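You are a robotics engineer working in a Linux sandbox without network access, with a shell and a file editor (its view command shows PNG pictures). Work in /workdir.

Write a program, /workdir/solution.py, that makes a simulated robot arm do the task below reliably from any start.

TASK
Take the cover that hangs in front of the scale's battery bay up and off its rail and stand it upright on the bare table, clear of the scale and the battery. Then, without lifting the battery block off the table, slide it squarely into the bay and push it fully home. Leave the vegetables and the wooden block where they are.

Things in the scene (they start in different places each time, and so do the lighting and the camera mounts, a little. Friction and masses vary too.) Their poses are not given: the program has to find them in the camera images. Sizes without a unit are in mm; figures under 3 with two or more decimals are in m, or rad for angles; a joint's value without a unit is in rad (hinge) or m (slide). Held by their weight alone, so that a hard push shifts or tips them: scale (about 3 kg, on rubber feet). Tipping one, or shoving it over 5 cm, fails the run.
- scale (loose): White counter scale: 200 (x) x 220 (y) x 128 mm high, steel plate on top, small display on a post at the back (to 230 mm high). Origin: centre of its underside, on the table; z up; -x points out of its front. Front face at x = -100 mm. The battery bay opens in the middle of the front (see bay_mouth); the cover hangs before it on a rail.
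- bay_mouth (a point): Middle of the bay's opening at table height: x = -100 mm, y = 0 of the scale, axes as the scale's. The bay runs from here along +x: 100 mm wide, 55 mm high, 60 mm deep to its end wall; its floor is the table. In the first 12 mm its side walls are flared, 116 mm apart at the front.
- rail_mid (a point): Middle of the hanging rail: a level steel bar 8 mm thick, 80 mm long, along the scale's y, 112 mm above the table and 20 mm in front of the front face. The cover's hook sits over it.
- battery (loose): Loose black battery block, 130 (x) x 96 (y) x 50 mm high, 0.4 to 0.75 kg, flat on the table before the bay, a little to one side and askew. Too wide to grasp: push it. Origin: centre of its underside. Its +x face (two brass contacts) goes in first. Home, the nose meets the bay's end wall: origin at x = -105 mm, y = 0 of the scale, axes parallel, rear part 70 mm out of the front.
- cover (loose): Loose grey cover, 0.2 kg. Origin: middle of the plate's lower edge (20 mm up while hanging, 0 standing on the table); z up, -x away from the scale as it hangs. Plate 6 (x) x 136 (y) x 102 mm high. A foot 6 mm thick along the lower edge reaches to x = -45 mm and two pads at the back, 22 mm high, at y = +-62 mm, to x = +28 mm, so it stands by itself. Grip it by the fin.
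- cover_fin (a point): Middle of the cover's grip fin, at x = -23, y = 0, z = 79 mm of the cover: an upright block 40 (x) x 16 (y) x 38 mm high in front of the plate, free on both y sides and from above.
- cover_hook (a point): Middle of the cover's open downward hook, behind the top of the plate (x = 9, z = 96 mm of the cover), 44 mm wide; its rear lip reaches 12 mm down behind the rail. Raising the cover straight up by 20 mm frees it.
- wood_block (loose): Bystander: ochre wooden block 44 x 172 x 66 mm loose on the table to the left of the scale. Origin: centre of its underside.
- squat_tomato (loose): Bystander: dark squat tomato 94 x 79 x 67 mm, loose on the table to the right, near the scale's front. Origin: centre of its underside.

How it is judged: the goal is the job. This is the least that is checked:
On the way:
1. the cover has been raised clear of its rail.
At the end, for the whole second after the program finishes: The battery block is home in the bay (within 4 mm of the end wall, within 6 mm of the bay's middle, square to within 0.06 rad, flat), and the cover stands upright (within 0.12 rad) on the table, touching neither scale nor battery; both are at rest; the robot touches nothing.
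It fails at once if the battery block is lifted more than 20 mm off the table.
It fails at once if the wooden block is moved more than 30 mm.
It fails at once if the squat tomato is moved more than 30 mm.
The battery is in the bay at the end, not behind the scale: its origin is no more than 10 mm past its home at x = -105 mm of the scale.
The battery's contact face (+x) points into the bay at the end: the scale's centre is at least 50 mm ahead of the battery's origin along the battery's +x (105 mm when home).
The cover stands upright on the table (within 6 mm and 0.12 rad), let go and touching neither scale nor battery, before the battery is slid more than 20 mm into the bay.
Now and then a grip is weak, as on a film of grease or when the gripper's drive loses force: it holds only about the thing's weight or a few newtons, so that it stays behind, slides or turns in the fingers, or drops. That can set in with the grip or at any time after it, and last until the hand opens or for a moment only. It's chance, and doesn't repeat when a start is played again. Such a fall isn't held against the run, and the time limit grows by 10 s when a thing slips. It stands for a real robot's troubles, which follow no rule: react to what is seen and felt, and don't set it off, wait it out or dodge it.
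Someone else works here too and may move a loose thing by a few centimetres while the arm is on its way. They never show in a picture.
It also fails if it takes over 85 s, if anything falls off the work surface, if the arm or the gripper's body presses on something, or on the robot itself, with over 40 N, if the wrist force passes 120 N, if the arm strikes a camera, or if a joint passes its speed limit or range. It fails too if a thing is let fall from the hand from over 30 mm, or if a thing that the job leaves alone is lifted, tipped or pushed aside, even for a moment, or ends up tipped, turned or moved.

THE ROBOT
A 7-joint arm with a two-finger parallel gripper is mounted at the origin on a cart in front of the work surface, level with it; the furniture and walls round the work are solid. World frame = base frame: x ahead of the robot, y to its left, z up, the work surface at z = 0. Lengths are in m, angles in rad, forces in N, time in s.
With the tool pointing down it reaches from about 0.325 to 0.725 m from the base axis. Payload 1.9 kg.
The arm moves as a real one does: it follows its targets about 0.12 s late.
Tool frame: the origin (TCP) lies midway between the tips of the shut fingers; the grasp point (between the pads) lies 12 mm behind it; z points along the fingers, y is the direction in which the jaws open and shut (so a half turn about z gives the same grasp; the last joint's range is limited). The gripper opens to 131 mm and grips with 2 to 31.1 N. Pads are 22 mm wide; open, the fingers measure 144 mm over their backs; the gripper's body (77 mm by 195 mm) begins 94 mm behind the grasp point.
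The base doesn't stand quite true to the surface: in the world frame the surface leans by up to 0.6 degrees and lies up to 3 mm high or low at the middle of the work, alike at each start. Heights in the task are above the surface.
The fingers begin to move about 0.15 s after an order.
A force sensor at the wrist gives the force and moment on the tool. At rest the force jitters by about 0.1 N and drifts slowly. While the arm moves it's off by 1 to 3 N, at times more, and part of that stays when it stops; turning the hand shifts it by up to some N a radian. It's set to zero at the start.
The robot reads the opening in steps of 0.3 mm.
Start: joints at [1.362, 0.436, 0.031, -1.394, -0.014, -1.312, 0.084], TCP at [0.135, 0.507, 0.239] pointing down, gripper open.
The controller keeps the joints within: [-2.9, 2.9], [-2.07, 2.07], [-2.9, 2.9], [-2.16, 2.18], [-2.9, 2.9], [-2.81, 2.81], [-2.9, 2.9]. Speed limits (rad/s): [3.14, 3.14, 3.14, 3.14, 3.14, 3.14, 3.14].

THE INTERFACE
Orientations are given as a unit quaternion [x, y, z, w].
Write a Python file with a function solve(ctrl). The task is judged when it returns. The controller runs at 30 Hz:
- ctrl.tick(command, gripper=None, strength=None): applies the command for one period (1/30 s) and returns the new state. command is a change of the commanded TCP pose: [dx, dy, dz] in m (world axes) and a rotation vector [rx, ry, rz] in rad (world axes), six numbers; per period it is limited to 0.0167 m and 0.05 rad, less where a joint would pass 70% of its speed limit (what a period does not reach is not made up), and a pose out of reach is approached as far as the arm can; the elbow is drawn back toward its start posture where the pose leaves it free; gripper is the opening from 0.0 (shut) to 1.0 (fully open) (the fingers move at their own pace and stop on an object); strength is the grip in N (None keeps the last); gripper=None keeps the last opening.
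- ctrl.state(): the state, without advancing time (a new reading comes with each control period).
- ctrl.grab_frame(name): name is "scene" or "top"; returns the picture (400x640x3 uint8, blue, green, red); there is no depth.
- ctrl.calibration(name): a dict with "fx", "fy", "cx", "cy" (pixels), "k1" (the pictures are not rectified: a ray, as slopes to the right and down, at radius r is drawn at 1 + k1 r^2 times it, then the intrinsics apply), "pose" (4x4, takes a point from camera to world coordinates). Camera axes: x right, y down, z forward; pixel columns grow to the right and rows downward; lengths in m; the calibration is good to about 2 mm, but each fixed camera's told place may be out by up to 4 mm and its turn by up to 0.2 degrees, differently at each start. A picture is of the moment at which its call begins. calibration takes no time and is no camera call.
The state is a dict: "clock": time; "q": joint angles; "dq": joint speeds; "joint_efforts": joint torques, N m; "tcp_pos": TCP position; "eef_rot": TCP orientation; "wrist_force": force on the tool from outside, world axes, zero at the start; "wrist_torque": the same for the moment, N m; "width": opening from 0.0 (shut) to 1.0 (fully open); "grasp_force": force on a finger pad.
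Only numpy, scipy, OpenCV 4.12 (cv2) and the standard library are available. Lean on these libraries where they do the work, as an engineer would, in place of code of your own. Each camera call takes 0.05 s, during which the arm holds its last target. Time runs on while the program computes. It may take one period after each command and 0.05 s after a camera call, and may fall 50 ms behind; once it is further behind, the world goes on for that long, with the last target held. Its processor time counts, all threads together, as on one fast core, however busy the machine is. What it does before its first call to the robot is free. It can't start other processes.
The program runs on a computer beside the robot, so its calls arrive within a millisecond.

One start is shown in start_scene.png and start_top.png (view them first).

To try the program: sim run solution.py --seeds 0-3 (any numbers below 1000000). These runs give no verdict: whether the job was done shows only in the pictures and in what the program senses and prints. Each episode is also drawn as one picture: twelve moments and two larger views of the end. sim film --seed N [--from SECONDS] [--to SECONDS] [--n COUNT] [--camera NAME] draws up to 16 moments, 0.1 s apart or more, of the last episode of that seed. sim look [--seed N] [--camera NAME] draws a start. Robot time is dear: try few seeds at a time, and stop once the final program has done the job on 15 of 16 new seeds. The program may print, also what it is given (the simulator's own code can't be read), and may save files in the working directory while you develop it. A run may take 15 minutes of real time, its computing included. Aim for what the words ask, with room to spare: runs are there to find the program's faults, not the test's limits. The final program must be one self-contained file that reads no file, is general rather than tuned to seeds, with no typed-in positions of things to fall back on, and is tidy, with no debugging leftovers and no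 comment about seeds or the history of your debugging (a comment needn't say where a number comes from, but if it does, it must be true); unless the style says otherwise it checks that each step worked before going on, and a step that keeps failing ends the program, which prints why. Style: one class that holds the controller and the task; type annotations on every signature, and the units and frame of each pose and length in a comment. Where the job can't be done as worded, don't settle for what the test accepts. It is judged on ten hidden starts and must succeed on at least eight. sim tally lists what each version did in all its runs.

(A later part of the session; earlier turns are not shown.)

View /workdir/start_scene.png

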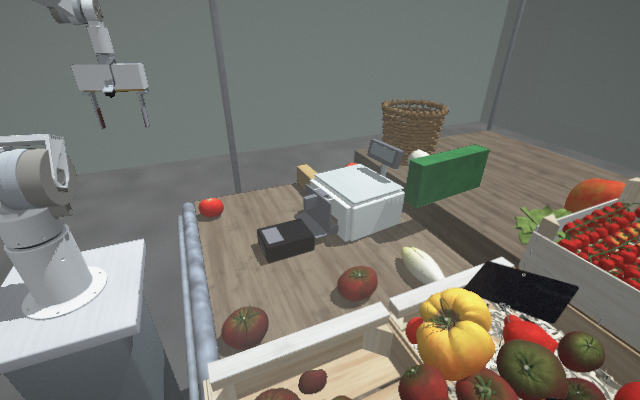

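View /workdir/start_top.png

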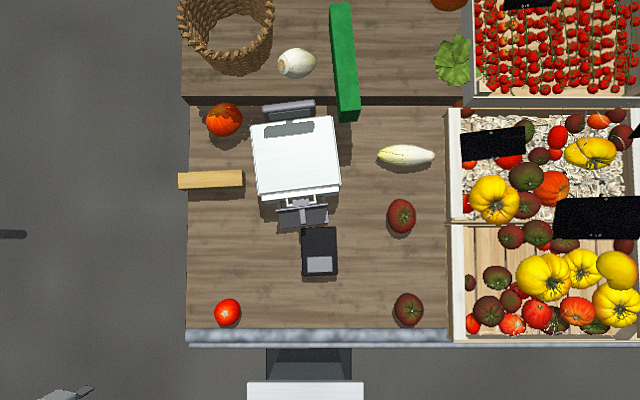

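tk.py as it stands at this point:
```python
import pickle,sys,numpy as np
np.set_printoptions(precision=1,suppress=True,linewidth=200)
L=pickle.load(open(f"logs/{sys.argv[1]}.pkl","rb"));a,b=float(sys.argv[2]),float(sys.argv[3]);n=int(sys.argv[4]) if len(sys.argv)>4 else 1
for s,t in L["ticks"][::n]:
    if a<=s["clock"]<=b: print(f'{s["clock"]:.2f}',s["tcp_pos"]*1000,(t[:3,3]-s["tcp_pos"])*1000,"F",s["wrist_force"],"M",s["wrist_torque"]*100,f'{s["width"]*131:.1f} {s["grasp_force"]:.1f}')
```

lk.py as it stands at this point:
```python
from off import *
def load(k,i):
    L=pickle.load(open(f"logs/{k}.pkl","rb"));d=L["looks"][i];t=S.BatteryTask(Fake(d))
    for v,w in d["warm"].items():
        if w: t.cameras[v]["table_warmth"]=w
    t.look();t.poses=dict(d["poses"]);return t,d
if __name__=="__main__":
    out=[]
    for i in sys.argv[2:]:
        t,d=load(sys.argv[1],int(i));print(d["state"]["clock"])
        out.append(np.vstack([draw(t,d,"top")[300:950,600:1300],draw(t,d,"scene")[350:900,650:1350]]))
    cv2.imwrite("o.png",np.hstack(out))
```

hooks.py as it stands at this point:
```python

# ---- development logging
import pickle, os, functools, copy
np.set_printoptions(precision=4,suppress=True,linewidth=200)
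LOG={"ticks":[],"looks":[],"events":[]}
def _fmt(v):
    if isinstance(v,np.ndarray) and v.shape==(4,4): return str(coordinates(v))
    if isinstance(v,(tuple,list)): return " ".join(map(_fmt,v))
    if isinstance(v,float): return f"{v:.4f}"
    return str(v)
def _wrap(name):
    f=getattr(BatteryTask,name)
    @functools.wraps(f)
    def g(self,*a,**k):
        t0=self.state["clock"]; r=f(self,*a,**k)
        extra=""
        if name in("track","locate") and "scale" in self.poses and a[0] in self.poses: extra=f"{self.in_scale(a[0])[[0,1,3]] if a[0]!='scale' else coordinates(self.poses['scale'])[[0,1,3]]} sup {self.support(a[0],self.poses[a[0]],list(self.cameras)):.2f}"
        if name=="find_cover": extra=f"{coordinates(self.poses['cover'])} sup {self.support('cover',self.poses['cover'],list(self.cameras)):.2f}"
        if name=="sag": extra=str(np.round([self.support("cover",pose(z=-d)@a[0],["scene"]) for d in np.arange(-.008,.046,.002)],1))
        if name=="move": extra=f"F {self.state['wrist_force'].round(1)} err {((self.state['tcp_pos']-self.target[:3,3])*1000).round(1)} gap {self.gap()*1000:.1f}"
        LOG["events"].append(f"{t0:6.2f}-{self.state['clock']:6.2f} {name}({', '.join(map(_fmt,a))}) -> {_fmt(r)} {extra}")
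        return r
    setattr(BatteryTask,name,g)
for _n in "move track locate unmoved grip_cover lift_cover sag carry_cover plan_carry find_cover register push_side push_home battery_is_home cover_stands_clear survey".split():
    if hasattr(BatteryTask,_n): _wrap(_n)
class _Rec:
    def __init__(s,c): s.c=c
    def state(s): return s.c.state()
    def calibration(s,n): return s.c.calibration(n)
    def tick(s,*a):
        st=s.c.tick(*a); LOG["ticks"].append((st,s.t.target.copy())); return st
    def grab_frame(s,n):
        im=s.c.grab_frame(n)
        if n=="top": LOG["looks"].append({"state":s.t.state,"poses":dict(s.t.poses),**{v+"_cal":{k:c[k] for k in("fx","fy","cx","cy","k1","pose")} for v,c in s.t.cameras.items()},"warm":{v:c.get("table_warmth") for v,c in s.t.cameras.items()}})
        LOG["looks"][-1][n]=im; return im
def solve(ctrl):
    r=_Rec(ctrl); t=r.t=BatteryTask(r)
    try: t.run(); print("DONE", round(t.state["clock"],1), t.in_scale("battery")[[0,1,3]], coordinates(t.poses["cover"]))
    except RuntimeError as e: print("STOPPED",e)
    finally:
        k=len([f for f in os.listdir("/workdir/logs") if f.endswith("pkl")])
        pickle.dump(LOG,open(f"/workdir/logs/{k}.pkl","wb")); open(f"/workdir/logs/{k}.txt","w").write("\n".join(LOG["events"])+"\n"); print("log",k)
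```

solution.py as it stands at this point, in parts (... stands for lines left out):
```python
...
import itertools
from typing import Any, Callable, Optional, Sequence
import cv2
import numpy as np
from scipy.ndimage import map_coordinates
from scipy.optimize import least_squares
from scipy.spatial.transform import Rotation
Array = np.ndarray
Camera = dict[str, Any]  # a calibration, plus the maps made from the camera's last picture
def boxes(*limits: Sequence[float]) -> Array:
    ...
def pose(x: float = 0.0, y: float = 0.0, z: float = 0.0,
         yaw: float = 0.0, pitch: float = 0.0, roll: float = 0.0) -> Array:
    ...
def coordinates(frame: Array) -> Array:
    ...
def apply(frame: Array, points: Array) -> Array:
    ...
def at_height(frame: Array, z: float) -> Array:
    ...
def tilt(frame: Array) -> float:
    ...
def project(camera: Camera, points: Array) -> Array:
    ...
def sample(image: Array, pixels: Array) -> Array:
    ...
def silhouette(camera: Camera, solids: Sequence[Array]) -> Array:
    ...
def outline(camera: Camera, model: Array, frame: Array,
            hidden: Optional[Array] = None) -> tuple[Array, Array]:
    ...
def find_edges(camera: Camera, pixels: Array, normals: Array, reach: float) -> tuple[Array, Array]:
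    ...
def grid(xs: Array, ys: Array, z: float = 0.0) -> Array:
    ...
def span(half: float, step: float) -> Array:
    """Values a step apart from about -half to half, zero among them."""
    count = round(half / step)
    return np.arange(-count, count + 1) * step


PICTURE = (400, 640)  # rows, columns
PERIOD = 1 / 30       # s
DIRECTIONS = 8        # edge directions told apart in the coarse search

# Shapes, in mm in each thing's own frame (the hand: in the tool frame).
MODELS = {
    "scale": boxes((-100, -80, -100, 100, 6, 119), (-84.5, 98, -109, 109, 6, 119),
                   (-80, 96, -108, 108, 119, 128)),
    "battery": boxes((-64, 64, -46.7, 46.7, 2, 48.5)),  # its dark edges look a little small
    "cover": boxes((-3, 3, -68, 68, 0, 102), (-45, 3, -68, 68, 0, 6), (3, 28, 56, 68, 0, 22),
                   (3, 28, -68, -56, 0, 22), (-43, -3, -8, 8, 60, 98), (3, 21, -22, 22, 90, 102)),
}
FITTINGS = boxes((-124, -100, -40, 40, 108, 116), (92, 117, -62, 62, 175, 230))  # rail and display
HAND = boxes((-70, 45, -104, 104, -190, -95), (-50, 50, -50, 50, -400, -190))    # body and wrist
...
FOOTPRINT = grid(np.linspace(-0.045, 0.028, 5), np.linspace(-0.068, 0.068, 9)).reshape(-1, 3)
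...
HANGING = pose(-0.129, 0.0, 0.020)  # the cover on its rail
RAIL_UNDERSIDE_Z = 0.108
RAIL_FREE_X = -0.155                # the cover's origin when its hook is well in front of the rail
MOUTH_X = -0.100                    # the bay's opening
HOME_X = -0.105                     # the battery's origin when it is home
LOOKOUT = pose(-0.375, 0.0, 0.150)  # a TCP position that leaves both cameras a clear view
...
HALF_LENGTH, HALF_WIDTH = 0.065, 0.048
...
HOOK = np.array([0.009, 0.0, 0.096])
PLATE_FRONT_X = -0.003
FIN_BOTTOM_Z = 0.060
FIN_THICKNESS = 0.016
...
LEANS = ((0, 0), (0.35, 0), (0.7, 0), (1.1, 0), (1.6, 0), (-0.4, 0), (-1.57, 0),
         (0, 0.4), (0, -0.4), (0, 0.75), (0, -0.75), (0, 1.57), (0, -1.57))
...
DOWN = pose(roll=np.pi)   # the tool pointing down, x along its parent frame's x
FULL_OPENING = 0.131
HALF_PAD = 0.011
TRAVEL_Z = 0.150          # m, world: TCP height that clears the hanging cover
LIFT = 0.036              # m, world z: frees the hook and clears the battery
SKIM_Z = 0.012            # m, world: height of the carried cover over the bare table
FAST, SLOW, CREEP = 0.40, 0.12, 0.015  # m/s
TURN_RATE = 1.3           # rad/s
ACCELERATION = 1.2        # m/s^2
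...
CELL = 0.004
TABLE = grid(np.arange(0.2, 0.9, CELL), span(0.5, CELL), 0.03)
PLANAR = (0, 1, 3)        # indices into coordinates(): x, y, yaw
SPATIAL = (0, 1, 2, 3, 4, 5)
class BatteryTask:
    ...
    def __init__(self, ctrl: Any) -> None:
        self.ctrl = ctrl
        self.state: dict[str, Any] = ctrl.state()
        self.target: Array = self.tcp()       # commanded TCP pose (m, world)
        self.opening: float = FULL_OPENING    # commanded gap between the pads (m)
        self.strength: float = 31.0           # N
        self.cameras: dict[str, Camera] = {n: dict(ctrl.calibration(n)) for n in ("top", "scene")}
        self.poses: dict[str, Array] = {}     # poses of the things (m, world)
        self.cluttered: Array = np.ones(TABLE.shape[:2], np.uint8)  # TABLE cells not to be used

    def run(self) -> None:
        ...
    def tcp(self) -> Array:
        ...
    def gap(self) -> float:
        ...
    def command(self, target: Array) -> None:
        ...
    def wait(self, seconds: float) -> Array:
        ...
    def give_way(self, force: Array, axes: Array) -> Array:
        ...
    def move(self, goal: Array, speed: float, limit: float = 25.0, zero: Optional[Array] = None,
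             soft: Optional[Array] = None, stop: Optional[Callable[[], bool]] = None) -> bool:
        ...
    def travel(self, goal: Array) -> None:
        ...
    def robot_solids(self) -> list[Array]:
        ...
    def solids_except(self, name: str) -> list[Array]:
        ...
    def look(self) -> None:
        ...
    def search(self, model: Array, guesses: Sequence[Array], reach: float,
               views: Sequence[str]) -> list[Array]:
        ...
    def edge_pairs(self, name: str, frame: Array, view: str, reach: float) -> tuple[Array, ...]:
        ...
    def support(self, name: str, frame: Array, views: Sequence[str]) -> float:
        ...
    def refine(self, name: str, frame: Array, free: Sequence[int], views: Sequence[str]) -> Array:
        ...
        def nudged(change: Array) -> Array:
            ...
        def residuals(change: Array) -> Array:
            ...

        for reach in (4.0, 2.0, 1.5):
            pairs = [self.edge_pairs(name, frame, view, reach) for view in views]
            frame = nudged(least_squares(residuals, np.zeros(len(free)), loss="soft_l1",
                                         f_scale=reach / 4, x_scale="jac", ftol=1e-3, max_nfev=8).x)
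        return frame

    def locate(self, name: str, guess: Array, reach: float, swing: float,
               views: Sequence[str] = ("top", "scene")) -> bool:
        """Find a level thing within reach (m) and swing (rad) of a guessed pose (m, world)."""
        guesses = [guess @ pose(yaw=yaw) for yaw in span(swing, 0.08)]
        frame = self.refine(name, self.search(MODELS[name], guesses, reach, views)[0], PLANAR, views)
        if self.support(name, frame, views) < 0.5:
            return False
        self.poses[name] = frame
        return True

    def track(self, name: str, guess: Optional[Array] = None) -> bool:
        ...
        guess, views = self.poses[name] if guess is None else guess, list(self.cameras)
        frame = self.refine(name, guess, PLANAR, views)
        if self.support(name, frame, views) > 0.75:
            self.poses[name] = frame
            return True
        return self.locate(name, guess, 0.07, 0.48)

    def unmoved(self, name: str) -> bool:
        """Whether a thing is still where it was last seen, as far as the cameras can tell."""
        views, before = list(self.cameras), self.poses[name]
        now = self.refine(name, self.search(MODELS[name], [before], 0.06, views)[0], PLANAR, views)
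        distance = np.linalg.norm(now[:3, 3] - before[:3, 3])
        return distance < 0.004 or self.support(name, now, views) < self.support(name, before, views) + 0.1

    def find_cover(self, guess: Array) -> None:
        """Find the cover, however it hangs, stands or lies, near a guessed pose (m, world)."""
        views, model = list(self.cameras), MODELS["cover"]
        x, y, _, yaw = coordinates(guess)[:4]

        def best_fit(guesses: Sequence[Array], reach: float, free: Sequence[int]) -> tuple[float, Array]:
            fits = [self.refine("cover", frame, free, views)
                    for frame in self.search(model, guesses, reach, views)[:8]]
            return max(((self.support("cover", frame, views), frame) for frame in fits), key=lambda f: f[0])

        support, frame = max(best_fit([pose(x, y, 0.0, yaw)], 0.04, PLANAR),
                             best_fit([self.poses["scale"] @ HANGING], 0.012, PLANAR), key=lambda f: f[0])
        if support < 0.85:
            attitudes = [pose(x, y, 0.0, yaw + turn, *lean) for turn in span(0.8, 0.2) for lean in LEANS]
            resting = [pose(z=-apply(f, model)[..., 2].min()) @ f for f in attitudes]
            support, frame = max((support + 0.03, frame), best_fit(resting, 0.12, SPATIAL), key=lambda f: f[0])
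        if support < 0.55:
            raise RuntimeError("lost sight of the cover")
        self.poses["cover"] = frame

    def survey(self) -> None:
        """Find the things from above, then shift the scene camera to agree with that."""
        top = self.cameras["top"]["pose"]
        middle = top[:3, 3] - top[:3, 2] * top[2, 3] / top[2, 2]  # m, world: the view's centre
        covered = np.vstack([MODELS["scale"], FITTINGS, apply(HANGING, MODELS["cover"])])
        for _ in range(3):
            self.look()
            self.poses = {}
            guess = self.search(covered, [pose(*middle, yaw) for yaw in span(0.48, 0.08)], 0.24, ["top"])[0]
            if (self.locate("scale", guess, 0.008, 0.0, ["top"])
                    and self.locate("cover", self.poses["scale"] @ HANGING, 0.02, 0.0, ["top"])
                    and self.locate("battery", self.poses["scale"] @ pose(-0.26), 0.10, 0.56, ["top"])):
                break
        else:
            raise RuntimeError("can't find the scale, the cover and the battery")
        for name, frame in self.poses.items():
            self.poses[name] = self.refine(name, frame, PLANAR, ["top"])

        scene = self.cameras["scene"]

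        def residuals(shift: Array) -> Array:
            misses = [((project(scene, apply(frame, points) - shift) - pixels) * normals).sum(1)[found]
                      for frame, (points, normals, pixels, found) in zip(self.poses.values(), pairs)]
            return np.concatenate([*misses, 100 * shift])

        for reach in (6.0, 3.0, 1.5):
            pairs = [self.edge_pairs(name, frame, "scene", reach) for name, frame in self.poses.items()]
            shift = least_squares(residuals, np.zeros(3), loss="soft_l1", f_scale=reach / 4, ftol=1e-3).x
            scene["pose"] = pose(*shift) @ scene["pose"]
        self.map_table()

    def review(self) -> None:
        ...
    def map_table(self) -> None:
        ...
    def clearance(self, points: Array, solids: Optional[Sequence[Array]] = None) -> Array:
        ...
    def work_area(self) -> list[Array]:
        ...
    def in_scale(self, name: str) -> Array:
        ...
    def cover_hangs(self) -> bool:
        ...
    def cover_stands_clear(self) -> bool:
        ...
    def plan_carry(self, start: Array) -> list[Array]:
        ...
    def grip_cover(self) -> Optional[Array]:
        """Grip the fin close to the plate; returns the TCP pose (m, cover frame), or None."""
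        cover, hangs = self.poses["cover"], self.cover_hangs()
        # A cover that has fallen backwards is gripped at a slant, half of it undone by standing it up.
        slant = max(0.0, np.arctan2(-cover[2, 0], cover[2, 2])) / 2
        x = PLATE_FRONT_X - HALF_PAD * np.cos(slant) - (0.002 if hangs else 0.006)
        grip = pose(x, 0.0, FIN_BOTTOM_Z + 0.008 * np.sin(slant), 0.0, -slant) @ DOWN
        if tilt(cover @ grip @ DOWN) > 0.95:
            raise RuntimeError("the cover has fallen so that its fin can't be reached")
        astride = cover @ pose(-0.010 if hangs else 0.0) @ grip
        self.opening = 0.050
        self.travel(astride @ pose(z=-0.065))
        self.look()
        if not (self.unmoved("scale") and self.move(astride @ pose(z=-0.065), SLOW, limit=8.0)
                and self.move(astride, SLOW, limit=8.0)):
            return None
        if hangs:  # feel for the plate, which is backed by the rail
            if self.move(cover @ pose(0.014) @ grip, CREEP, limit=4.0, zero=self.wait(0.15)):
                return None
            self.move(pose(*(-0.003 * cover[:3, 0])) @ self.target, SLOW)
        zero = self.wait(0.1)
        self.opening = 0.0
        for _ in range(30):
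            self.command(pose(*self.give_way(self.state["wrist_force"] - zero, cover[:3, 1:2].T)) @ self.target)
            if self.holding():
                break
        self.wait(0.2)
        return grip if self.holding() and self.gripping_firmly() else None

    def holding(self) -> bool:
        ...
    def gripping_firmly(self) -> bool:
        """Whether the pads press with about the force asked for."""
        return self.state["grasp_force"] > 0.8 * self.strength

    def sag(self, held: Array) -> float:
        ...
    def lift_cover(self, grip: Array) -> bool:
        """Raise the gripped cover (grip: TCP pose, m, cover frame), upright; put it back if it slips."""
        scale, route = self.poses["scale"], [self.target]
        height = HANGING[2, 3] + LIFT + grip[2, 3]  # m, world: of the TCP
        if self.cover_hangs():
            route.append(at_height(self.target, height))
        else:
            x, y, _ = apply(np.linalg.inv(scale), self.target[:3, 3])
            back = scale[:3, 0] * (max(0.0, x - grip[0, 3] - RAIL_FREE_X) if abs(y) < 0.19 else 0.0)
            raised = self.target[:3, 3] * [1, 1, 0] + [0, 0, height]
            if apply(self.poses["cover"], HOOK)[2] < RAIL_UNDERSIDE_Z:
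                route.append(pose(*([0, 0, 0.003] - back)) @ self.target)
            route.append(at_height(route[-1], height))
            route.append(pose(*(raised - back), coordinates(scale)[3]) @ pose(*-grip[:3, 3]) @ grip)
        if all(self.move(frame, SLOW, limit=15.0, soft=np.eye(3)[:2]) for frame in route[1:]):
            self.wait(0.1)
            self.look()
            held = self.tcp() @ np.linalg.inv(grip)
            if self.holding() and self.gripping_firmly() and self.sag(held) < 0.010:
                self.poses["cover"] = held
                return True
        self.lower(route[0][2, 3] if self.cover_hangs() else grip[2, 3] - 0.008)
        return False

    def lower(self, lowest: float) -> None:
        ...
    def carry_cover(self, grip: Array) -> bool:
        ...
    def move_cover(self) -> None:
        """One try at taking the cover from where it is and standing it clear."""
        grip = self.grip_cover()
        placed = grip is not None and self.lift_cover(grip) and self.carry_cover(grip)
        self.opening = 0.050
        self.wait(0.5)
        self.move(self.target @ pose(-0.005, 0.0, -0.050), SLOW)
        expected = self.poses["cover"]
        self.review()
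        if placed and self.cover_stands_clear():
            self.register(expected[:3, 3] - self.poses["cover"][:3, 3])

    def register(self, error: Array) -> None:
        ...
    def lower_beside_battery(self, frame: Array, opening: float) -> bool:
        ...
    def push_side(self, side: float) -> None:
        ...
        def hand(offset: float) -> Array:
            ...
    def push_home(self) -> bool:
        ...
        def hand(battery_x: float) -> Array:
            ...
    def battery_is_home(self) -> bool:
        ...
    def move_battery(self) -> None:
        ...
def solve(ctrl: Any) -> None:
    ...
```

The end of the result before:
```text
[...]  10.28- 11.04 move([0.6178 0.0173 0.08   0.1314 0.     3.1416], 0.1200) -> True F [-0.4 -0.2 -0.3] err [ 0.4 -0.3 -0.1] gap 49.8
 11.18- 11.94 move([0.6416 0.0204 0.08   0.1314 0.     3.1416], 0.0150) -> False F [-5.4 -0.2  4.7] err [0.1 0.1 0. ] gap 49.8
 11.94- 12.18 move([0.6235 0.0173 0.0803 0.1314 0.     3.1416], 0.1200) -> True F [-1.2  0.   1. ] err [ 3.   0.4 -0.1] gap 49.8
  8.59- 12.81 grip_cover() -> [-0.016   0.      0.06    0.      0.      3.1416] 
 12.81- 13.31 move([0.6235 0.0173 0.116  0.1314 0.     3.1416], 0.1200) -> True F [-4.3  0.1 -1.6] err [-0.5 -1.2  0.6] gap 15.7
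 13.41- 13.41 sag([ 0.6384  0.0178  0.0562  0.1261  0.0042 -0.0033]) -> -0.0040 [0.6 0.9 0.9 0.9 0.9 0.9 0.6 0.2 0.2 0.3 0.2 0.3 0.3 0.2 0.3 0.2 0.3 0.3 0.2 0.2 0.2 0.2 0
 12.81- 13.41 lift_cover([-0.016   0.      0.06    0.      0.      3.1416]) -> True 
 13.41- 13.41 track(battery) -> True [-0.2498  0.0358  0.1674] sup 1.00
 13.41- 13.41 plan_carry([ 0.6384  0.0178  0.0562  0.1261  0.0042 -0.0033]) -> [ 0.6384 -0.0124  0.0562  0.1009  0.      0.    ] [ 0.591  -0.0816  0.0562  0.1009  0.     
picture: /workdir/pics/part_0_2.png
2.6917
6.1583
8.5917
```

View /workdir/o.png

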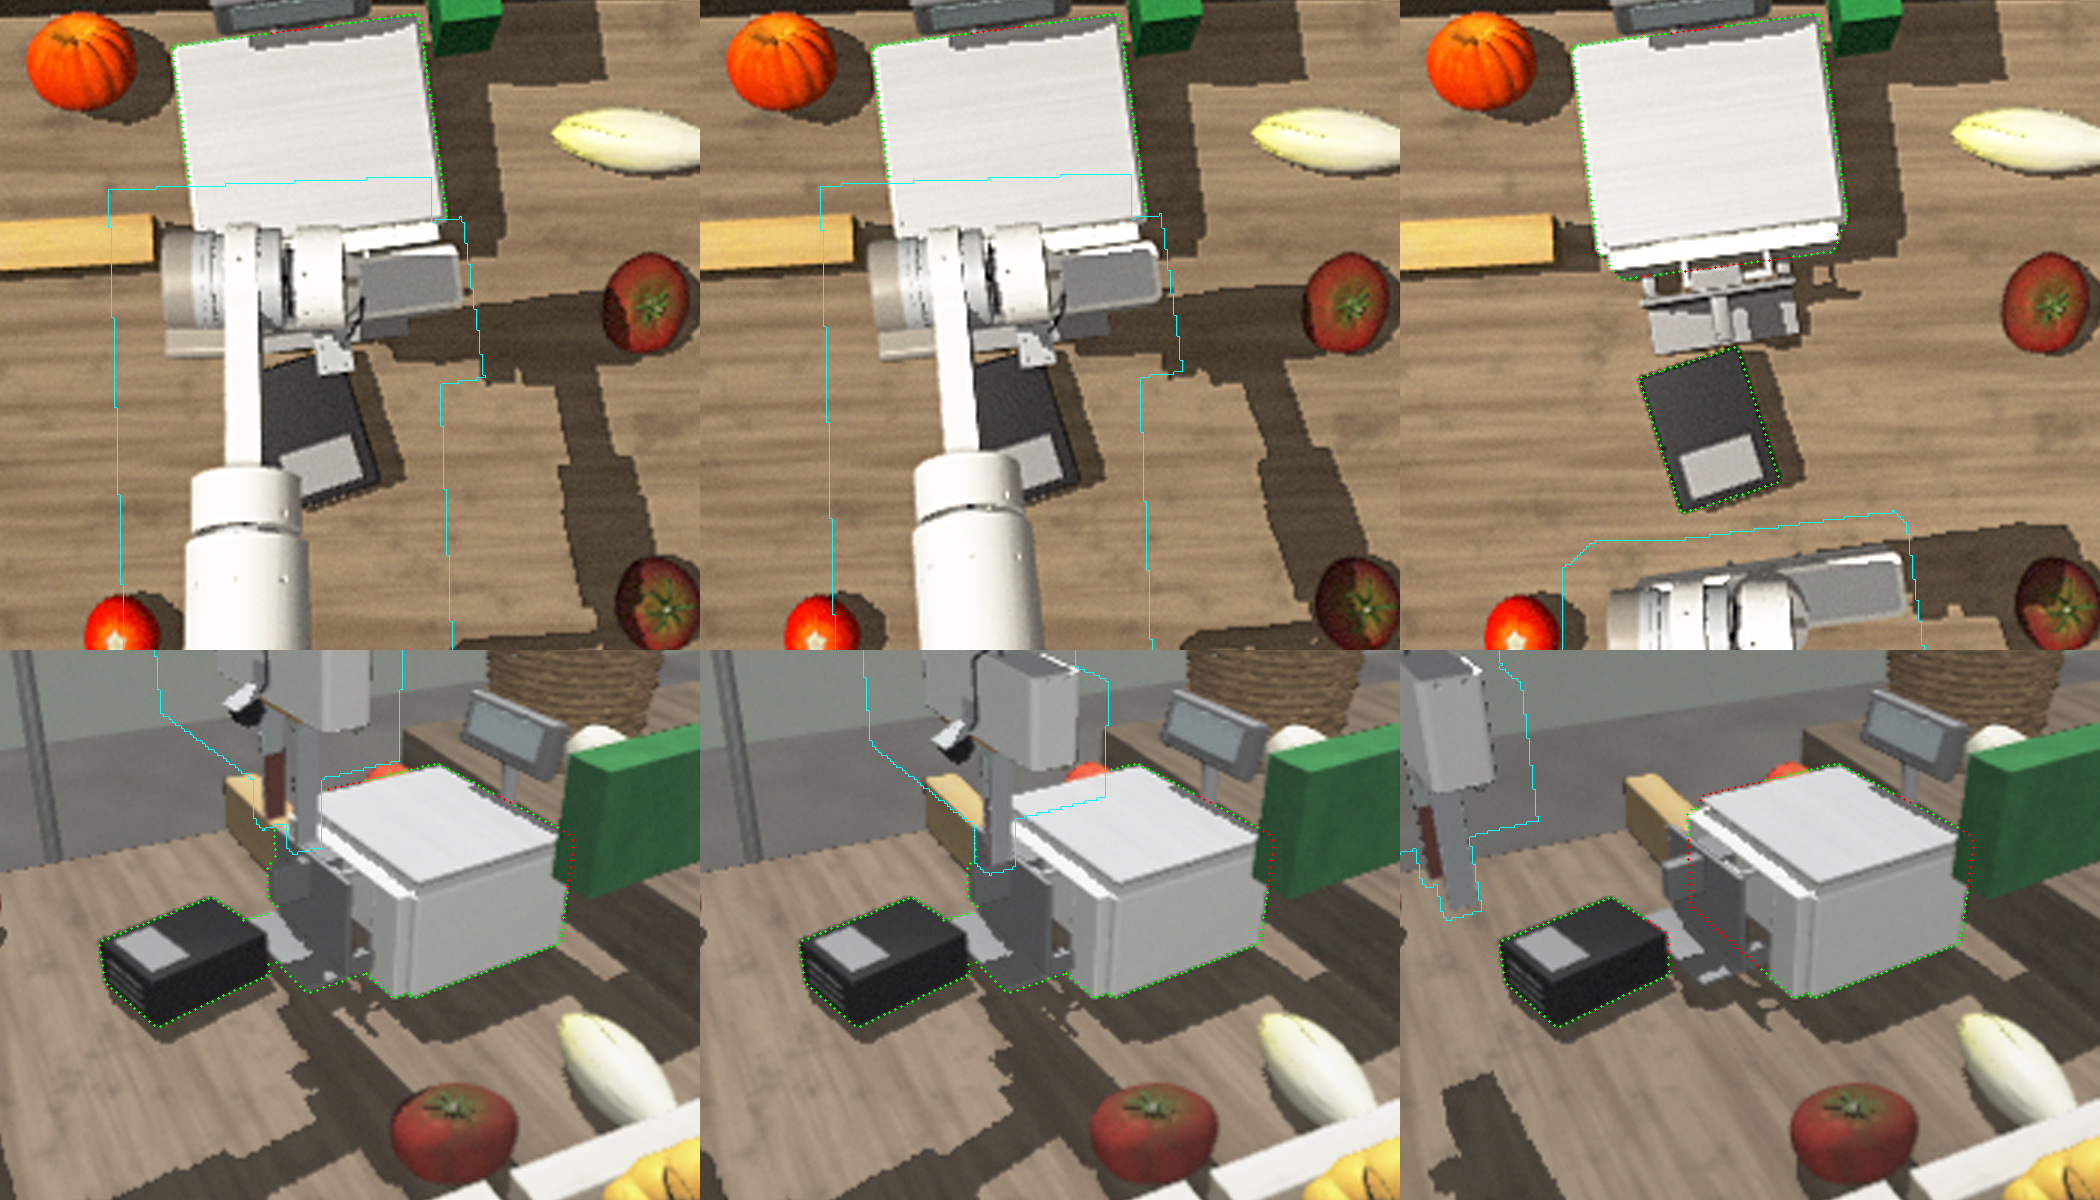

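```bash
cd /workdir; python3 - <<'E'
s=open("solution.py").read()
s=s.replace('''        if all(self.move(frame, SLOW, limit=15.0, soft=np.eye(3)[:2]) for frame in route[1:]):
''','''        if all(self.move(frame, SLOW, limit=15.0, soft=np.eye(3)[:2], stop=lambda: not self.gripping_firmly())
               for frame in route[1:]):
''')
s=s.replace('''self.holding() and self.gripping_firmly() and self.sag''','''self.gripping_firmly() and self.sag''').replace("return grip if self.holding() and self.gripping_firmly() else None","return grip if self.gripping_firmly() else None")
s=s.replace('''"""Whether the pads press with about the force asked for."""
        return self.state''','''"""Whether the pads press on the fin with about the force asked for."""
        return self.holding() and self.state''')
s=s.replace('''        self.opening = 0.050
        self.wait(0.5)
''','''        if self.gap() < FIN_THICKNESS / 2:  # shut and empty, the fingertips may rest on the cover
            self.move(pose(z=0.008) @ self.target, SLOW)
        self.opening = 0.050
        self.wait(0.5)
''')
s=s.replace('''        cover, hangs = self.poses["cover"], self.cover_hangs()
''','''        cover, hangs = self.poses["cover"], self.cover_hangs()
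        if hangs:  # take it square to the scale, whose face its pads nearly touch
            cover = pose(*cover[:3, 3], coordinates(self.poses["scale"])[3])
''')
a=s.index("    def locate(");b=s.index("    def unmoved(")
s=s[:a]+'''    def best_fit(self, name: str, starts: Sequence[Array], free: Sequence[int],
                 views: Sequence[str]) -> tuple[float, Array]:
        """Refine each start pose (m, world); returns the best support and its pose (m, world)."""
        fits = [self.refine(name, start, free, views) for start in starts]
        supports = [self.support(name, fit, views) for fit in fits]
        return max(supports), fits[int(np.argmax(supports))]

    def locate(self, name: str, guess: Array, reach: float, swing: float, views: Sequence[str] = BOTH) -> bool:
        """Find a level thing within reach (m) and swing (rad) of a guessed pose (m, world)."""
        matches = self.search(MODELS[name], [guess @ pose(yaw=yaw) for yaw in span(swing, 0.08)], reach, views)
        support, frame = self.best_fit(name, [guess, *matches[:2]], PLANAR, views)
        if support > 0.5:
            self.poses[name] = frame
        return support > 0.5

    def track(self, name: str, guess: Optional[Array] = None) -> bool:
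        """Update a level thing's pose from a guess (m, world), searching if it has been moved."""
        guess = self.poses[name] if guess is None else guess
        support, frame = self.best_fit(name, [guess], PLANAR, BOTH)
        if support < 0.8:
            return self.locate(name, guess, 0.07, 0.48)
        self.poses[name] = frame
        return True

'''+s[b:]
a=s.index("    def unmoved(");b=s.index("    def survey(")
s=s[:a]+'''    def unmoved(self, name: str) -> bool:
        """Whether a thing is still where it was last seen, as far as the cameras can tell."""
        before = self.poses[name]
        matches = self.search(MODELS[name], [before @ pose(yaw=yaw) for yaw in span(0.2, 0.1)], 0.06, BOTH)
        support, now = self.best_fit(name, matches[:1], PLANAR, BOTH)
        distance = np.linalg.norm(now[:3, 3] - before[:3, 3])
        return distance < 0.004 or support < self.support(name, before, BOTH) + 0.1

    def find_cover(self, guess: Array) -> None:
        """Find the cover, however it hangs, stands or lies, near a guessed pose (m, world)."""
        model = MODELS["cover"]
        x, y, _, yaw = coordinates(guess)[:4]
        starts = (self.search(model, [pose(x, y, 0.0, yaw)], 0.04, BOTH)
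                  + self.search(model, [self.poses["scale"] @ HANGING], 0.012, BOTH))
        support, frame = self.best_fit("cover", starts, PLANAR, BOTH)
        if support < 0.85:
            attitudes = [pose(x, y, 0.0, yaw + turn, *lean) for turn in span(0.8, 0.2) for lean in LEANS]
            resting = [pose(z=-apply(each, model)[..., 2].min()) @ each for each in attitudes]
            fallen = self.best_fit("cover", self.search(model, resting, 0.12, BOTH)[:8], SPATIAL, BOTH)
            if fallen[0] > support + 0.03:
                support, frame = fallen
        if support < 0.55:
            raise RuntimeError("lost sight of the cover")
        self.poses["cover"] = frame

'''+s[b:]
s=s.replace('''DIRECTIONS = 8 ''','''BOTH = ("top", "scene")  # the cameras
DIRECTIONS = 8 ''').replace('for n in ("top", "scene")}','for n in BOTH}')
open("solution.py","w").write(s)
E
cat > dist.py <<'E'
from lk import *
import re
rng=np.random.default_rng(0)
for k in range(1,10):
    L=pickle.load(open(f"logs/{k}.pkl","rb")); ev=open(f"logs/{k}.txt").read()
    for name in("battery","scale"):
        ts=[float(x) for x in re.findall(r"([\d.]+)- *[\d.]+ unmoved\("+name,ev)]
        for i,d in enumerate(L["looks"]):
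            if any(abs(d["state"]["clock"]-x)<.02 for x in ts):
                t,d=load(k,i);true=dict(t.poses);ok=t.unmoved(name);miss=0;errs=[]
                for j in range(6):
                    a=rng.uniform(0,6.28);r=rng.uniform(.012,.05);sh=S.pose(r*np.cos(a),r*np.sin(a))
                    t.poses=dict(true);t.poses[name]=sh@true[name]@S.pose(yaw=rng.uniform(-.2,.2))
                    miss+=t.unmoved(name);t.track(name);errs.append(np.linalg.norm((t.poses[name]-true[name])[:3,3])*1000)
                print(k,name,round(d["state"]["clock"],1),"still:",ok,"missed",miss,"track err",round(max(errs),1))
E
OMP_NUM_THREADS=1 python3 dist.py
```

```bash
cd /workdir; cat > drop2.py <<'E'

_carry=BatteryTask.carry_cover; _D={}
def _c2(self,grip):
    if _D: return _carry(self,grip)
    _D["x"]=1
    spot=self.plan_carry(self.poses["cover"])
    if MODE=="back":
        for f in spot: self.move(at_height(f,.056)@grip,.2)
        self.move(at_height(spot[-1],.022)@grip@pose(pitch=-0.85),.2)
    else:
        self.move(self.poses["battery"]@pose(0.02,MODE,.056)@grip,.15)
    self.opening=.03; self.wait(.4); self.poses["cover"]=at_height(self.tcp()@np.linalg.inv(grip),0); return False
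BatteryTask.carry_cover=_c2
E
for p in "8 'back'" "10 -0.07"; do set -- $p; (cat solution.py hooks.py; echo "MODE=$2"; cat drop2.py) > devdrop.py; sim run devdrop.py --seeds $1; done; for k in 10 11; do echo; grep -hE "sag|cover\(|False|register" logs/$k.txt | grep -v "is_home\|stands_clear"|cut -c1-180; done
```

```text
1 battery 13.5 still: True missed 0 track err 2.2
1 scale 2.6 still: True missed 0 track err 0.3
1 scale 13.5 still: True missed 0 track err 0.0
2 battery 13.9 still: True missed 0 track err 0.5
2 scale 2.7 still: True missed 0 track err 0.2
2 scale 13.9 still: True missed 0 track err 0.0
3 battery 14.5 still: True missed 0 track err 0.4
3 battery 20.8 still: True missed 0 track err 3.5
3 scale 2.6 still: True missed 0 track err 0.3
3 scale 14.5 still: True missed 0 track err 0.1
3 scale 20.8 still: True missed 0 track err 0.1
4 battery 13.6 still: True missed 0 track err 0.2
4 scale 2.6 still: True missed 0 track err 0.2
4 scale 13.6 still: True missed 0 track err 1.1
5 battery 30.9 still: True missed 0 track err 0.8
5 scale 2.6 still: True missed 0 track err 0.3
5 scale 12.2 still: True missed 0 track err 0.4
5 scale 19.9 still: True missed 0 track err 0.4
5 scale 30.9 still: True missed 0 track err 0.1
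6 battery 14.3 still: True missed 0 track err 0.2
6 battery 20.1 still: True missed 0 track err 0.5
6 scale 2.6 still: True missed 0 track err 0.6
6 scale 14.3 still: True missed 0 track err 0.1
6 scale 20.1 still: True missed 0 track err 1.4
7 battery 29.4 still: True missed 0 track err 1.1
7 battery 35.6 still: True missed 0 track err 4.3
7 scale 2.7 still: True missed 0 track err 0.3
7 scale 9.9 still: True missed 0 track err 0.2
7 scale 18.4 still: True missed 0 track err 0.3
7 scale 29.4 still: True missed 0 track err 1.3
7 scale 35.6 still: True missed 0 track err 0.2
8 battery 21.8 still: True missed 0 track err 0.8
8 scale 2.5 still: True missed 0 track err 0.1
8 scale 11.3 still: True missed 0 track err 0.4
8 scale 21.8 still: True missed 0 track err 0.1
9 battery 23.0 still: True missed 0 track err 0.1
9 battery 29.2 still: True missed 0 track err 0.1
9 scale 2.6 still: True missed 0 track err 2.6
9 scale 11.9 still: True missed 0 track err 0.1
9 scale 23.0 still: True missed 0 track err 0.1
9 scale 29.2 still: True missed 0 track err 0.1
```

```text
seed 8: ran (21.32 s, 0.66 s of it while the program computed)
  peaks (forces smoothed over 0.04 s; joint_speed as a share of its limit): {'wrist_N': 7.22, 'joint_speed': 0.7}
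  printed:
    STOPPED the arm can't reach [0.551 0.223 0.083]
    log 10
seed 8 drawn, picture: /workdir/pics/film_23_8.png
1 run
seed 10: ran (47.26 s, 1.26 s of it while the program computed)
  peaks (forces smoothed over 0.04 s; joint_speed as a share of its limit): {'wrist_N': 9.35, 'joint_speed': 0.53}
  printed:
    DONE 45.8 [-0.106  -0.0008 -0.0015] [ 0.5059 -0.1495  0.     -0.0904  0.      0.    ]
    log 11
seed 10 drawn, picture: /workdir/pics/film_24_10.png
1 run

  3.75-  4.88 move([0.6247 0.025  0.08   0.085  0.     3.1416], 0.0150) -> False F [-6.   1.1  5.2] err [ 0.  0. -0.] gap 49.8
  0.00-  5.75 grip_cover() -> [-0.016   0.      0.06    0.      0.      3.1416] 
  6.35-  6.35 sag([ 0.6286  0.024   0.0558  0.0841  0.0003 -0.0021]) -> -0.0020 [0.2 0.7 1.  1.  1.  1.  1.  0.8 0.6 0.3 0.1 0.1 0.1 0.1 0.2 0.1 0.1 0.1 0.1 0.  0.1 0.1 0.1 0.  0. 
  5.75-  6.35 lift_cover([-0.016   0.      0.06    0.      0.      3.1416]) -> True 
 14.68- 14.68 find_cover([ 0.4074  0.2072  0.      0.0833  0.8488 -0.0037]) -> None [ 0.4369  0.2126  0.0278 -2.6871  1.4873 -2.7663] sup 0.91

  3.86-  4.86 move([ 0.6354  0.0594  0.08   -0.0861  0.      3.1416], 0.0150) -> False F [-3.7  0.7  4.2] err [ 0.7 -0.1  0.1] gap 49.8
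  0.00-  5.72 grip_cover() -> [-0.016   0.      0.06    0.      0.      3.1416] 
  6.33-  6.33 sag([ 0.6372  0.0587  0.0558 -0.087   0.     -0.0022]) -> -0.0020 [0.7 0.9 1.  1.  1.  0.9 0.6 0.4 0.3 0.2 0.1 0.1 0.1 0.1 0.1 0.1 0.1 0.1 0.  0.  0.  0.  0.  0.  0. 
  5.72-  6.33 lift_cover([-0.016   0.      0.06    0.      0.      3.1416]) -> True 
  9.82-  9.82 find_cover([ 0.5392  0.0259  0.     -0.1217 -0.0017 -0.0024]) -> None [ 0.5405  0.0199  0.0364 -0.2659  0.0267  0.5548] sup 0.99
  9.82- 13.29 grip_cover() -> [-0.02    0.      0.0601  0.     -0.0157  3.1416] 
 13.76- 14.06 move([ 0.5142 -0.0057  0.1161 -0.0879 -0.0157  3.1416], 0.1200) -> False F [ 0.2  0.  -2.3] err [0.7 1.7 1. ] gap 15.7
 14.19- 15.19 move([ 0.5149 -0.0067  0.0521 -0.2507  0.0036 -2.6605], 0.0300) -> False F [-2.3 -2.   8.3] err [ 0.2 -0.3 -0.5] gap 15.7
 13.29- 15.19 lift_cover([-0.02    0.      0.0601  0.     -0.0157  3.1416]) -> False 
 17.73- 17.73 find_cover([ 0.5405  0.0199  0.0364 -0.2659  0.0267  0.5548]) -> None [ 0.5374  0.0198  0.0357 -0.2252  0.0182  0.552 ] sup 0.99
 17.73- 21.17 grip_cover() -> [-0.02    0.      0.0601  0.     -0.0107  3.1416] 
 23.40- 23.40 sag([ 0.5329 -0.0081  0.0566 -0.0893 -0.0004 -0.0003]) -> -0.0020 [0.8 0.9 1.  1.  1.  0.8 0.6 0.5 0.4 0.4 0.4 0.3 0.3 0.2 0.2 0.1 0.1 0.  0.  0.  0.1 0.1 0.1 0.1 0.1
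 21.17- 23.40 lift_cover([-0.02    0.      0.0601  0.     -0.0107  3.1416]) -> True 
 25.30- 25.93 move([ 0.4841 -0.1462  0.0521 -0.0881 -0.0107  3.1416], 0.0300) -> False F [-2.7 -0.  10.6] err [ 0.1 -0.5 -0.5] gap 15.7
 23.40- 25.93 carry_cover([-0.02    0.      0.0601  0.     -0.0107  3.1416]) -> True 
 28.80- 28.80 find_cover([ 0.5059 -0.1495  0.     -0.0874 -0.0016 -0.0036]) -> None [ 0.5054 -0.1463  0.     -0.0902  0.      0.    ] sup 0.99
 28.80- 28.80 register([ 0.0005 -0.0032  0.    ]) -> None 
 36.12- 36.12 find_cover([ 0.5059 -0.1495  0.     -0.0902  0.      0.    ]) -> None [ 0.5059 -0.1494  0.     -0.0897  0.      0.    ] sup 0.99
 42.49- 43.52 move([ 0.5983  0.0519  0.016  -0.0879  0.      3.1416], 0.0100) -> False F [-7.9  1.   5.5] err [-0.  0.  0.] gap 60.1
 45.79- 45.79 find_cover([ 0.5059 -0.1494  0.     -0.0897  0.      0.    ]) -> None [ 0.5059 -0.1495  0.     -0.0904  0.      0.    ] sup 1.00
```

View /workdir/pics/film_23_8.png

```bash
cd /workdir; tail -8 logs/10.txt | cut -c1-170; python3 tk.py 11 13.2 14.2; python3 - <<'E'
import pickle,numpy as np
np.set_printoptions(precision=2,suppress=True,linewidth=200)
L=pickle.load(open("logs/10.pkl","rb"))
for s,t in L["ticks"][::12]:
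    if s["clock"]>7: print(round(s["clock"],1),s["q"],s["tcp_pos"],t[:3,3],t[:3,2])
Q=np.array([s["q"] for k in range(10) for s,t in pickle.load(open(f"logs/{k}.pkl","rb"))["ticks"]]);print(Q.min(0),Q.max(0))
E
```

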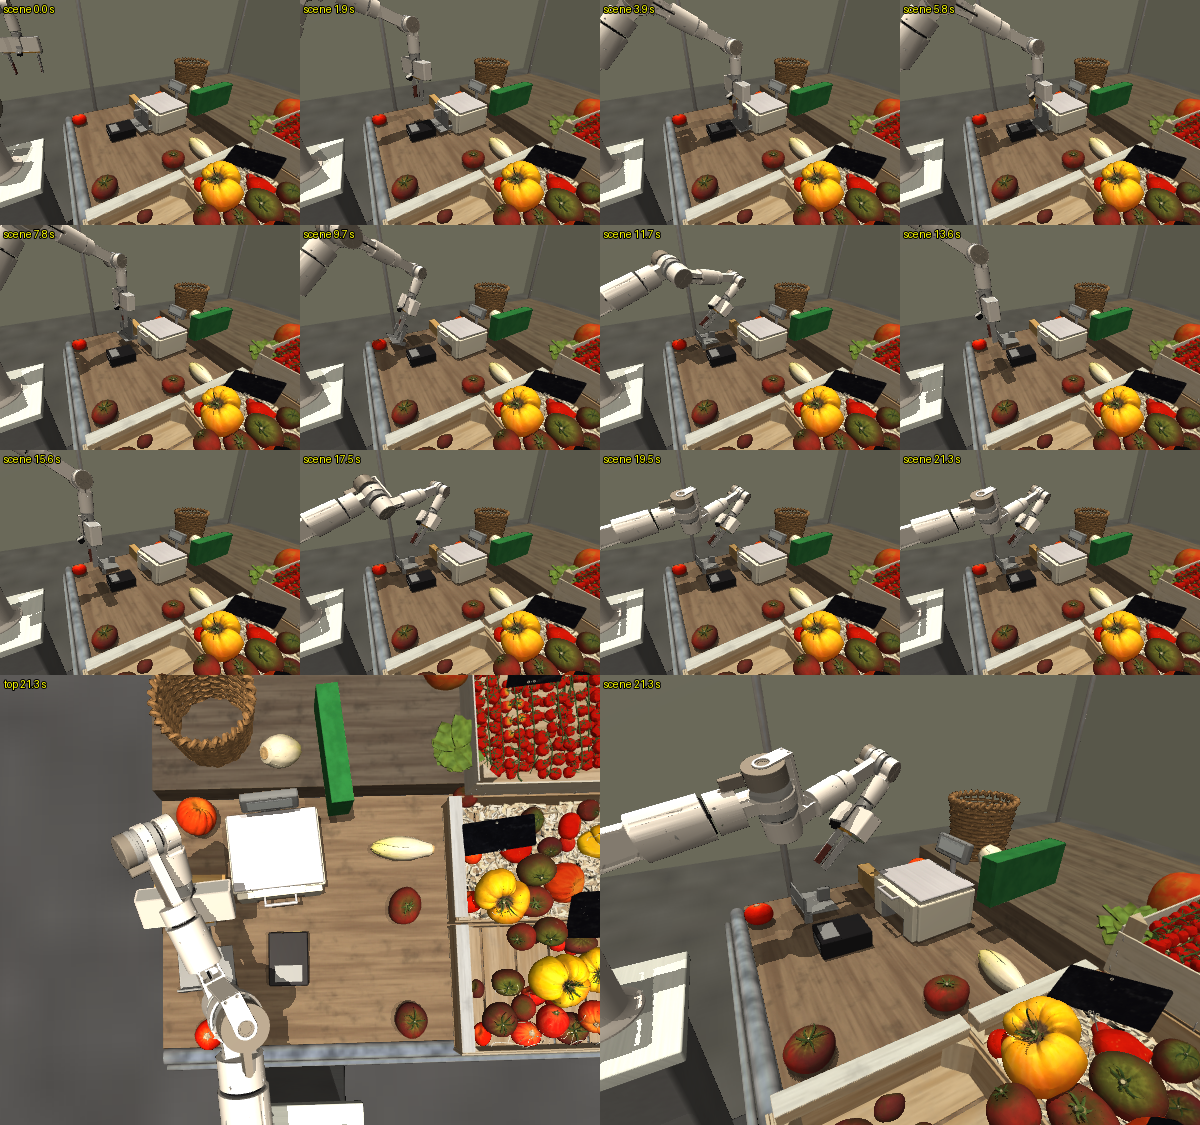

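```text
 14.28- 14.52 move([0.3821 0.006  0.15   0.085  0.     3.1416], 0.4000) -> True F [-0.3  0.9  0.1] err [0.3 0.  0.2] gap 49.8
 14.68- 14.68 track(scale) -> True [0.7559 0.0378 0.0842] sup 0.84
 14.68- 14.68 track(battery) -> True [-0.2509 -0.002  -0.1017] sup 1.00
 14.68- 14.68 find_cover([ 0.4074  0.2072  0.      0.0833  0.8488 -0.0037]) -> None [ 0.4369  0.2126  0.0278 -2.6871  1.4873 -2.7663] sup 0.91
 14.68- 14.68 cover_stands_clear() -> False 
 14.68- 16.52 move([0.5511 0.2235 0.15   0.0474 0.8238 3.0966], 0.4000) -> True F [-0.1  2.1 -1. ] err [-25.7 -29.2 -10.8] gap 49.8
 17.36- 17.86 move([0.5511 0.2235 0.15   0.0474 0.8238 3.0966], 0.4000) -> True F [ 0.1  1.7 -0.4] err [-26.2 -27.4 -13.3] gap 49.8
 18.69- 19.19 move([0.5511 0.2235 0.15   0.0474 0.8238 3.0966], 0.4000) -> True F [0.1 1.2 0.5] err [-35.7 -14.9  -7.9] gap 49.8
13.22 [515.5  -6.2  88.1] [-1.3  0.5 -0. ] F [0.2 0.2 0.1] M [-43.6  11.1   0.7] 16.0 30.7
13.26 [515.5  -6.3  88.1] [-1.3  0.5 -0. ] F [ 0.2  0.3 -0.1] M [-42.4  10.9   1.7] 16.0 30.8
13.29 [515.5  -6.3  88.1] [-1.3  0.5 -0.1] F [0.2 0.3 0. ] M [-43.   11.6   1.4] 16.0 30.8
13.32 [515.5  -6.2  88.1] [-1.3  0.5 -0.1] F [ 0.3  0.1 -0.1] M [-44.3  11.4   1.4] 16.0 30.8
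13.36 [515.5  -6.2  88.2] [-1.3  0.5  1.1] F [ 0.3  0.2 -0.5] M [-46.2   9.9   0.6] 16.0 30.8
13.39 [515.5  -6.3  88.3] [-1.3  0.6  3.2] F [ 0.9  0.3 -1.7] M [-51.9   7.7  -2.4] 16.0 30.8
13.43 [514.9  -6.2  89. ] [-0.7  0.5  6.1] F [ 0.7 -0.2 -2.4] M [-60.4  12.2  -2.4] 16.0 30.8
13.46 [513.8  -5.9  90.7] [0.4 0.2 7.9] F [ 0.3  0.  -2.7] M [-57.3  22.    3.7] 16.0 30.8
13.49 [513.4  -5.8  93.4] [0.8 0.  8.7] F [-0.   0.5 -2.4] M [-57.   24.6   5.8] 16.0 30.8
13.53 [514.   -5.8  97. ] [0.2 0.  8.6] F [ 0.3  0.4 -1.8] M [-55.   17.6   2.5] 16.0 30.8
13.56 [514.9  -5.9 100.9] [-0.7  0.2  8.2] F [ 1.   0.2 -2.2] M [-52.5  12.4  -1.1] 16.0 30.8
13.59 [515.5  -6.1 104.8] [-1.2  0.4  7.8] F [ 0.7 -0.5 -1.7] M [-51.9  12.   -0.2] 16.0 30.8
13.62 [515.7  -6.3 108.5] [-1.5  0.6  6.5] F [ 0.   0.4 -1.3] M [-52.4  15.2  -0.1] 16.0 30.8
13.66 [515.8  -6.5 111.7] [-1.6  0.8  4.4] F [ 0.6  0.1 -1.5] M [-50.7  16.5   1.8] 16.0 30.8
13.69 [516.1  -6.5 114.2] [-1.9  0.8  1.9] F [ 0.3  0.5 -1.1] M [-48.1  14.3   0.4] 16.0 30.8
13.72 [516.4  -6.5 115.8] [-2.2  0.8  0.4] F [ 0.5  0.3 -1. ] M [-48.9  12.   -0.2] 16.0 30.8
13.76 [516.3  -6.4 116.3] [-2.1  0.7 -0.2] F [ 0.5  0.2 -1.3] M [-49.7  12.8  -0.8] 16.0 30.8
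13.79 [515.9  -6.4 116.3] [-1.7  0.6 -0.2] F [ 0.3  0.1 -1.8] M [-52.1  15.4   0.3] 16.0 30.8
13.82 [515.4  -6.2 116.1] [-1.2  0.5  0. ] F [ 0.2  0.2 -2.1] M [-51.4  18.8   3.1] 16.0 30.8
13.86 [515.1  -6.6 115.8] [-0.9  0.9  0.4] F [ 0.6  0.2 -2.4] M [-50.7  13.8  -0.7] 16.0 30.8
13.89 [514.7  -7.2 115.4] [-0.5  1.4  0.7] F [ 0.5  0.2 -2.3] M [-54.5  16.6   0.7] 16.0 30.8
13.93 [514.4  -7.6 115.1] [-0.2  1.8  1. ] F [ 0.1 -0.4 -2.2] M [-61.3  20.    1.4] 16.0 30.8
13.96 [514.5  -7.3 115.2] [-0.3  1.6  0.9] F [-0.2 -0.1 -2.3] M [-57.4  17.    1. ] 16.0 30.8
13.99 [514.9  -6.7 115.6] [-0.7  0.9  0.6] F [-0.1 -0.6 -2.2] M [-36.2   5.8  -0.5] 15.7 24.2
14.03 [515.3  -5.8 116.1] [-1.1  0.1  0. ] F [ 0.4  0.4 -2.1] M [-48.7   9.5  -0.9] 16.0 15.7
14.06 [515.5  -5.  116.5] [-1.  -1.2 -0.7] F [ 0.2  0.  -2.3] M [-51.4  24.7   6.8] 15.7 31.0
14.09 [515.7  -3.6 117. ] [-0.8 -3.1 -1.4] F [ 0.1  1.  -1.4] M [-39.3  15.4   3.3] 15.7 31.0
14.12 [516.3  -3.2 117.1] [-1.4 -3.5 -1.5] F [ 0.7  1.2 -1.4] M [-35.   10.1   1. ] 15.7 31.0
14.16 [516.5  -4.  116.7] [-1.7 -2.6 -1.1] F [ 0.7  0.5 -1.8] M [-41.8   8.3  -1. ] 15.7 31.0
14.19 [516.3  -5.4 116.1] [-1.4 -1.3 -0.6] F [ 0.4 -0.2 -2.1] M [-50.2  12.6  -0.9] 15.7 31.0
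7.2 [ 0.26  0.74  0.05 -1.24 -0.04 -1.16  0.22] [0.6  0.14 0.12] [0.6  0.14 0.12] [ 0. -0. -1.]
7.6 [ 0.26  0.74  0.05 -1.24 -0.04 -1.17  0.24] [0.6  0.14 0.12] [0.6  0.14 0.12] [ 0. -0. -1.]
8.0 [ 0.34  0.65  0.03 -1.41 -0.02 -1.08  0.29] [0.55 0.16 0.12] [0.53 0.17 0.12] [ 0. -0. -1.]
8.4 [ 0.47  0.54 -0.   -1.61 -0.   -0.99  0.38] [0.48 0.2  0.12] [0.46 0.2  0.12] [ 0. -0. -1.]
8.8 [ 0.54  0.49 -0.02 -1.69  0.01 -0.96  0.43] [0.44 0.21 0.12] [0.44 0.21 0.12] [-0.01 -0.   -1.  ]
9.2 [ 0.44  0.62  0.05 -1.5   0.04 -1.2   0.38] [0.44 0.21 0.11] [0.44 0.21 0.11] [-0.24 -0.02 -0.97]
9.6 [ 0.35  0.81  0.14 -1.24  0.06 -1.52  0.37] [0.44 0.21 0.1 ] [0.44 0.21 0.1 ] [-0.48 -0.04 -0.88]
10.0 [ 0.28  1.03  0.24 -0.95  0.04 -1.84  0.4 ] [0.44 0.21 0.08] [0.44 0.21 0.09] [-0.68 -0.06 -0.73]
10.4 [ 0.26  1.16  0.32 -0.77  0.03 -2.03  0.43] [0.44 0.21 0.08] [0.44 0.21 0.08] [-0.75 -0.06 -0.66]
10.8 [ 0.26  1.16  0.33 -0.77  0.02 -2.04  0.44] [0.44 0.21 0.08] [0.44 0.21 0.08] [-0.75 -0.06 -0.66]
11.2 [ 0.26  1.16  0.33 -0.77  0.02 -2.04  0.44] [0.44 0.21 0.08] [0.44 0.21 0.08] [-0.75 -0.06 -0.66]
11.6 [ 0.25  1.19  0.38 -0.63 -0.01 -2.14  0.46] [0.46 0.21 0.1 ] [0.46 0.21 0.11] [-0.75 -0.06 -0.66]
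12.0 [ 0.26  1.24  0.44 -0.46 -0.06 -2.27  0.48] [0.48 0.21 0.12] [0.47 0.21 0.13] [-0.75 -0.06 -0.66]
12.4 [ 0.26  1.21  0.46 -0.44 -0.06 -2.32  0.51] [0.47 0.21 0.15] [0.47 0.21 0.15] [-0.74 -0.06 -0.67]
12.8 [ 0.19  0.81  0.24 -1.13 -0.   -1.77  0.32] [0.45 0.15 0.15] [0.43 0.12 0.15] [-0.45 -0.04 -0.89]
13.2 [ 0.16  0.32  0.02 -1.83  0.   -1.1   0.09] [0.4  0.03 0.16] [0.39 0.02 0.15] [-0.04 -0.   -1.  ]
13.6 [ 0.16  0.25 -0.04 -1.94  0.01 -0.96  0.03] [0.39 0.01 0.15] [0.38 0.01 0.15] [-0. -0. -1.]
14.0 [ 0.17  0.26 -0.05 -1.94  0.01 -0.96  0.03] [0.38 0.01 0.15] [0.38 0.01 0.15] [-0. -0. -1.]
14.4 [ 0.18  0.25 -0.06 -1.95  0.02 -0.95  0.02] [0.39 0.01 0.15] [0.38 0.01 0.15] [ 0. -0. -1.]
15.5 [ 0.18  0.25 -0.08 -1.95  0.02 -0.95  0.01] [0.38 0.01 0.15] [0.39 0.01 0.15] [-0.02 -0.   -1.  ]
15.9 [ 0.2   0.58  0.07 -1.46  0.01 -1.4   0.18] [0.45 0.09 0.15] [0.46 0.11 0.15] [-0.38 -0.04 -0.92]
16.3 [ 0.23  1.09  0.32 -0.59 -0.08 -2.09  0.38] [0.52 0.18 0.14] [0.54 0.21 0.15] [-0.71 -0.08 -0.7 ]
16.7 [ 0.26  1.26  0.58 -0.22 -0.32 -2.36  0.41] [0.53 0.19 0.14] [0.55 0.22 0.15] [-0.73 -0.08 -0.68]
17.1 [ 0.24  1.23  0.64 -0.27 -0.36 -2.34  0.43] [0.53 0.19 0.15] [0.55 0.22 0.15] [-0.73 -0.08 -0.68]
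17.5 [ 0.23  1.23  0.74 -0.26 -0.45 -2.37  0.44] [0.53 0.19 0.15] [0.53 0.2  0.15] [-0.65 -0.08 -0.76]
17.9 [ 0.11  1.3   1.43 -0.33 -1.   -2.48  0.55] [0.53 0.2  0.14] [0.55 0.22 0.15] [-0.73 -0.08 -0.68]
18.3 [ 0.1   1.3   1.46 -0.35 -1.02 -2.48  0.56] [0.52 0.2  0.14] [0.55 0.22 0.15] [-0.73 -0.08 -0.68]
18.7 [ 0.1   1.3   1.46 -0.35 -1.02 -2.48  0.56] [0.52 0.2  0.14] [0.55 0.22 0.15] [-0.73 -0.08 -0.68]
19.1 [ 0.07  1.37  1.88 -0.34 -1.4  -2.59  0.6 ] [0.52 0.21 0.14] [0.55 0.22 0.15] [-0.73 -0.08 -0.68]
19.5 [ 0.07  1.37  1.89 -0.34 -1.4  -2.59  0.61] [0.52 0.21 0.14] [0.55 0.22 0.15] [-0.73 -0.08 -0.68]
19.9 [ 0.07  1.37  1.89 -0.34 -1.4  -2.59  0.61] [0.51 0.21 0.14] [0.55 0.22 0.15] [-0.73 -0.08 -0.68]
[-0.4   0.22 -0.31 -2.02 -0.13 -1.31 -1.75] [ 1.36  0.83  0.23 -1.1   0.17 -0.58  1.91]
```

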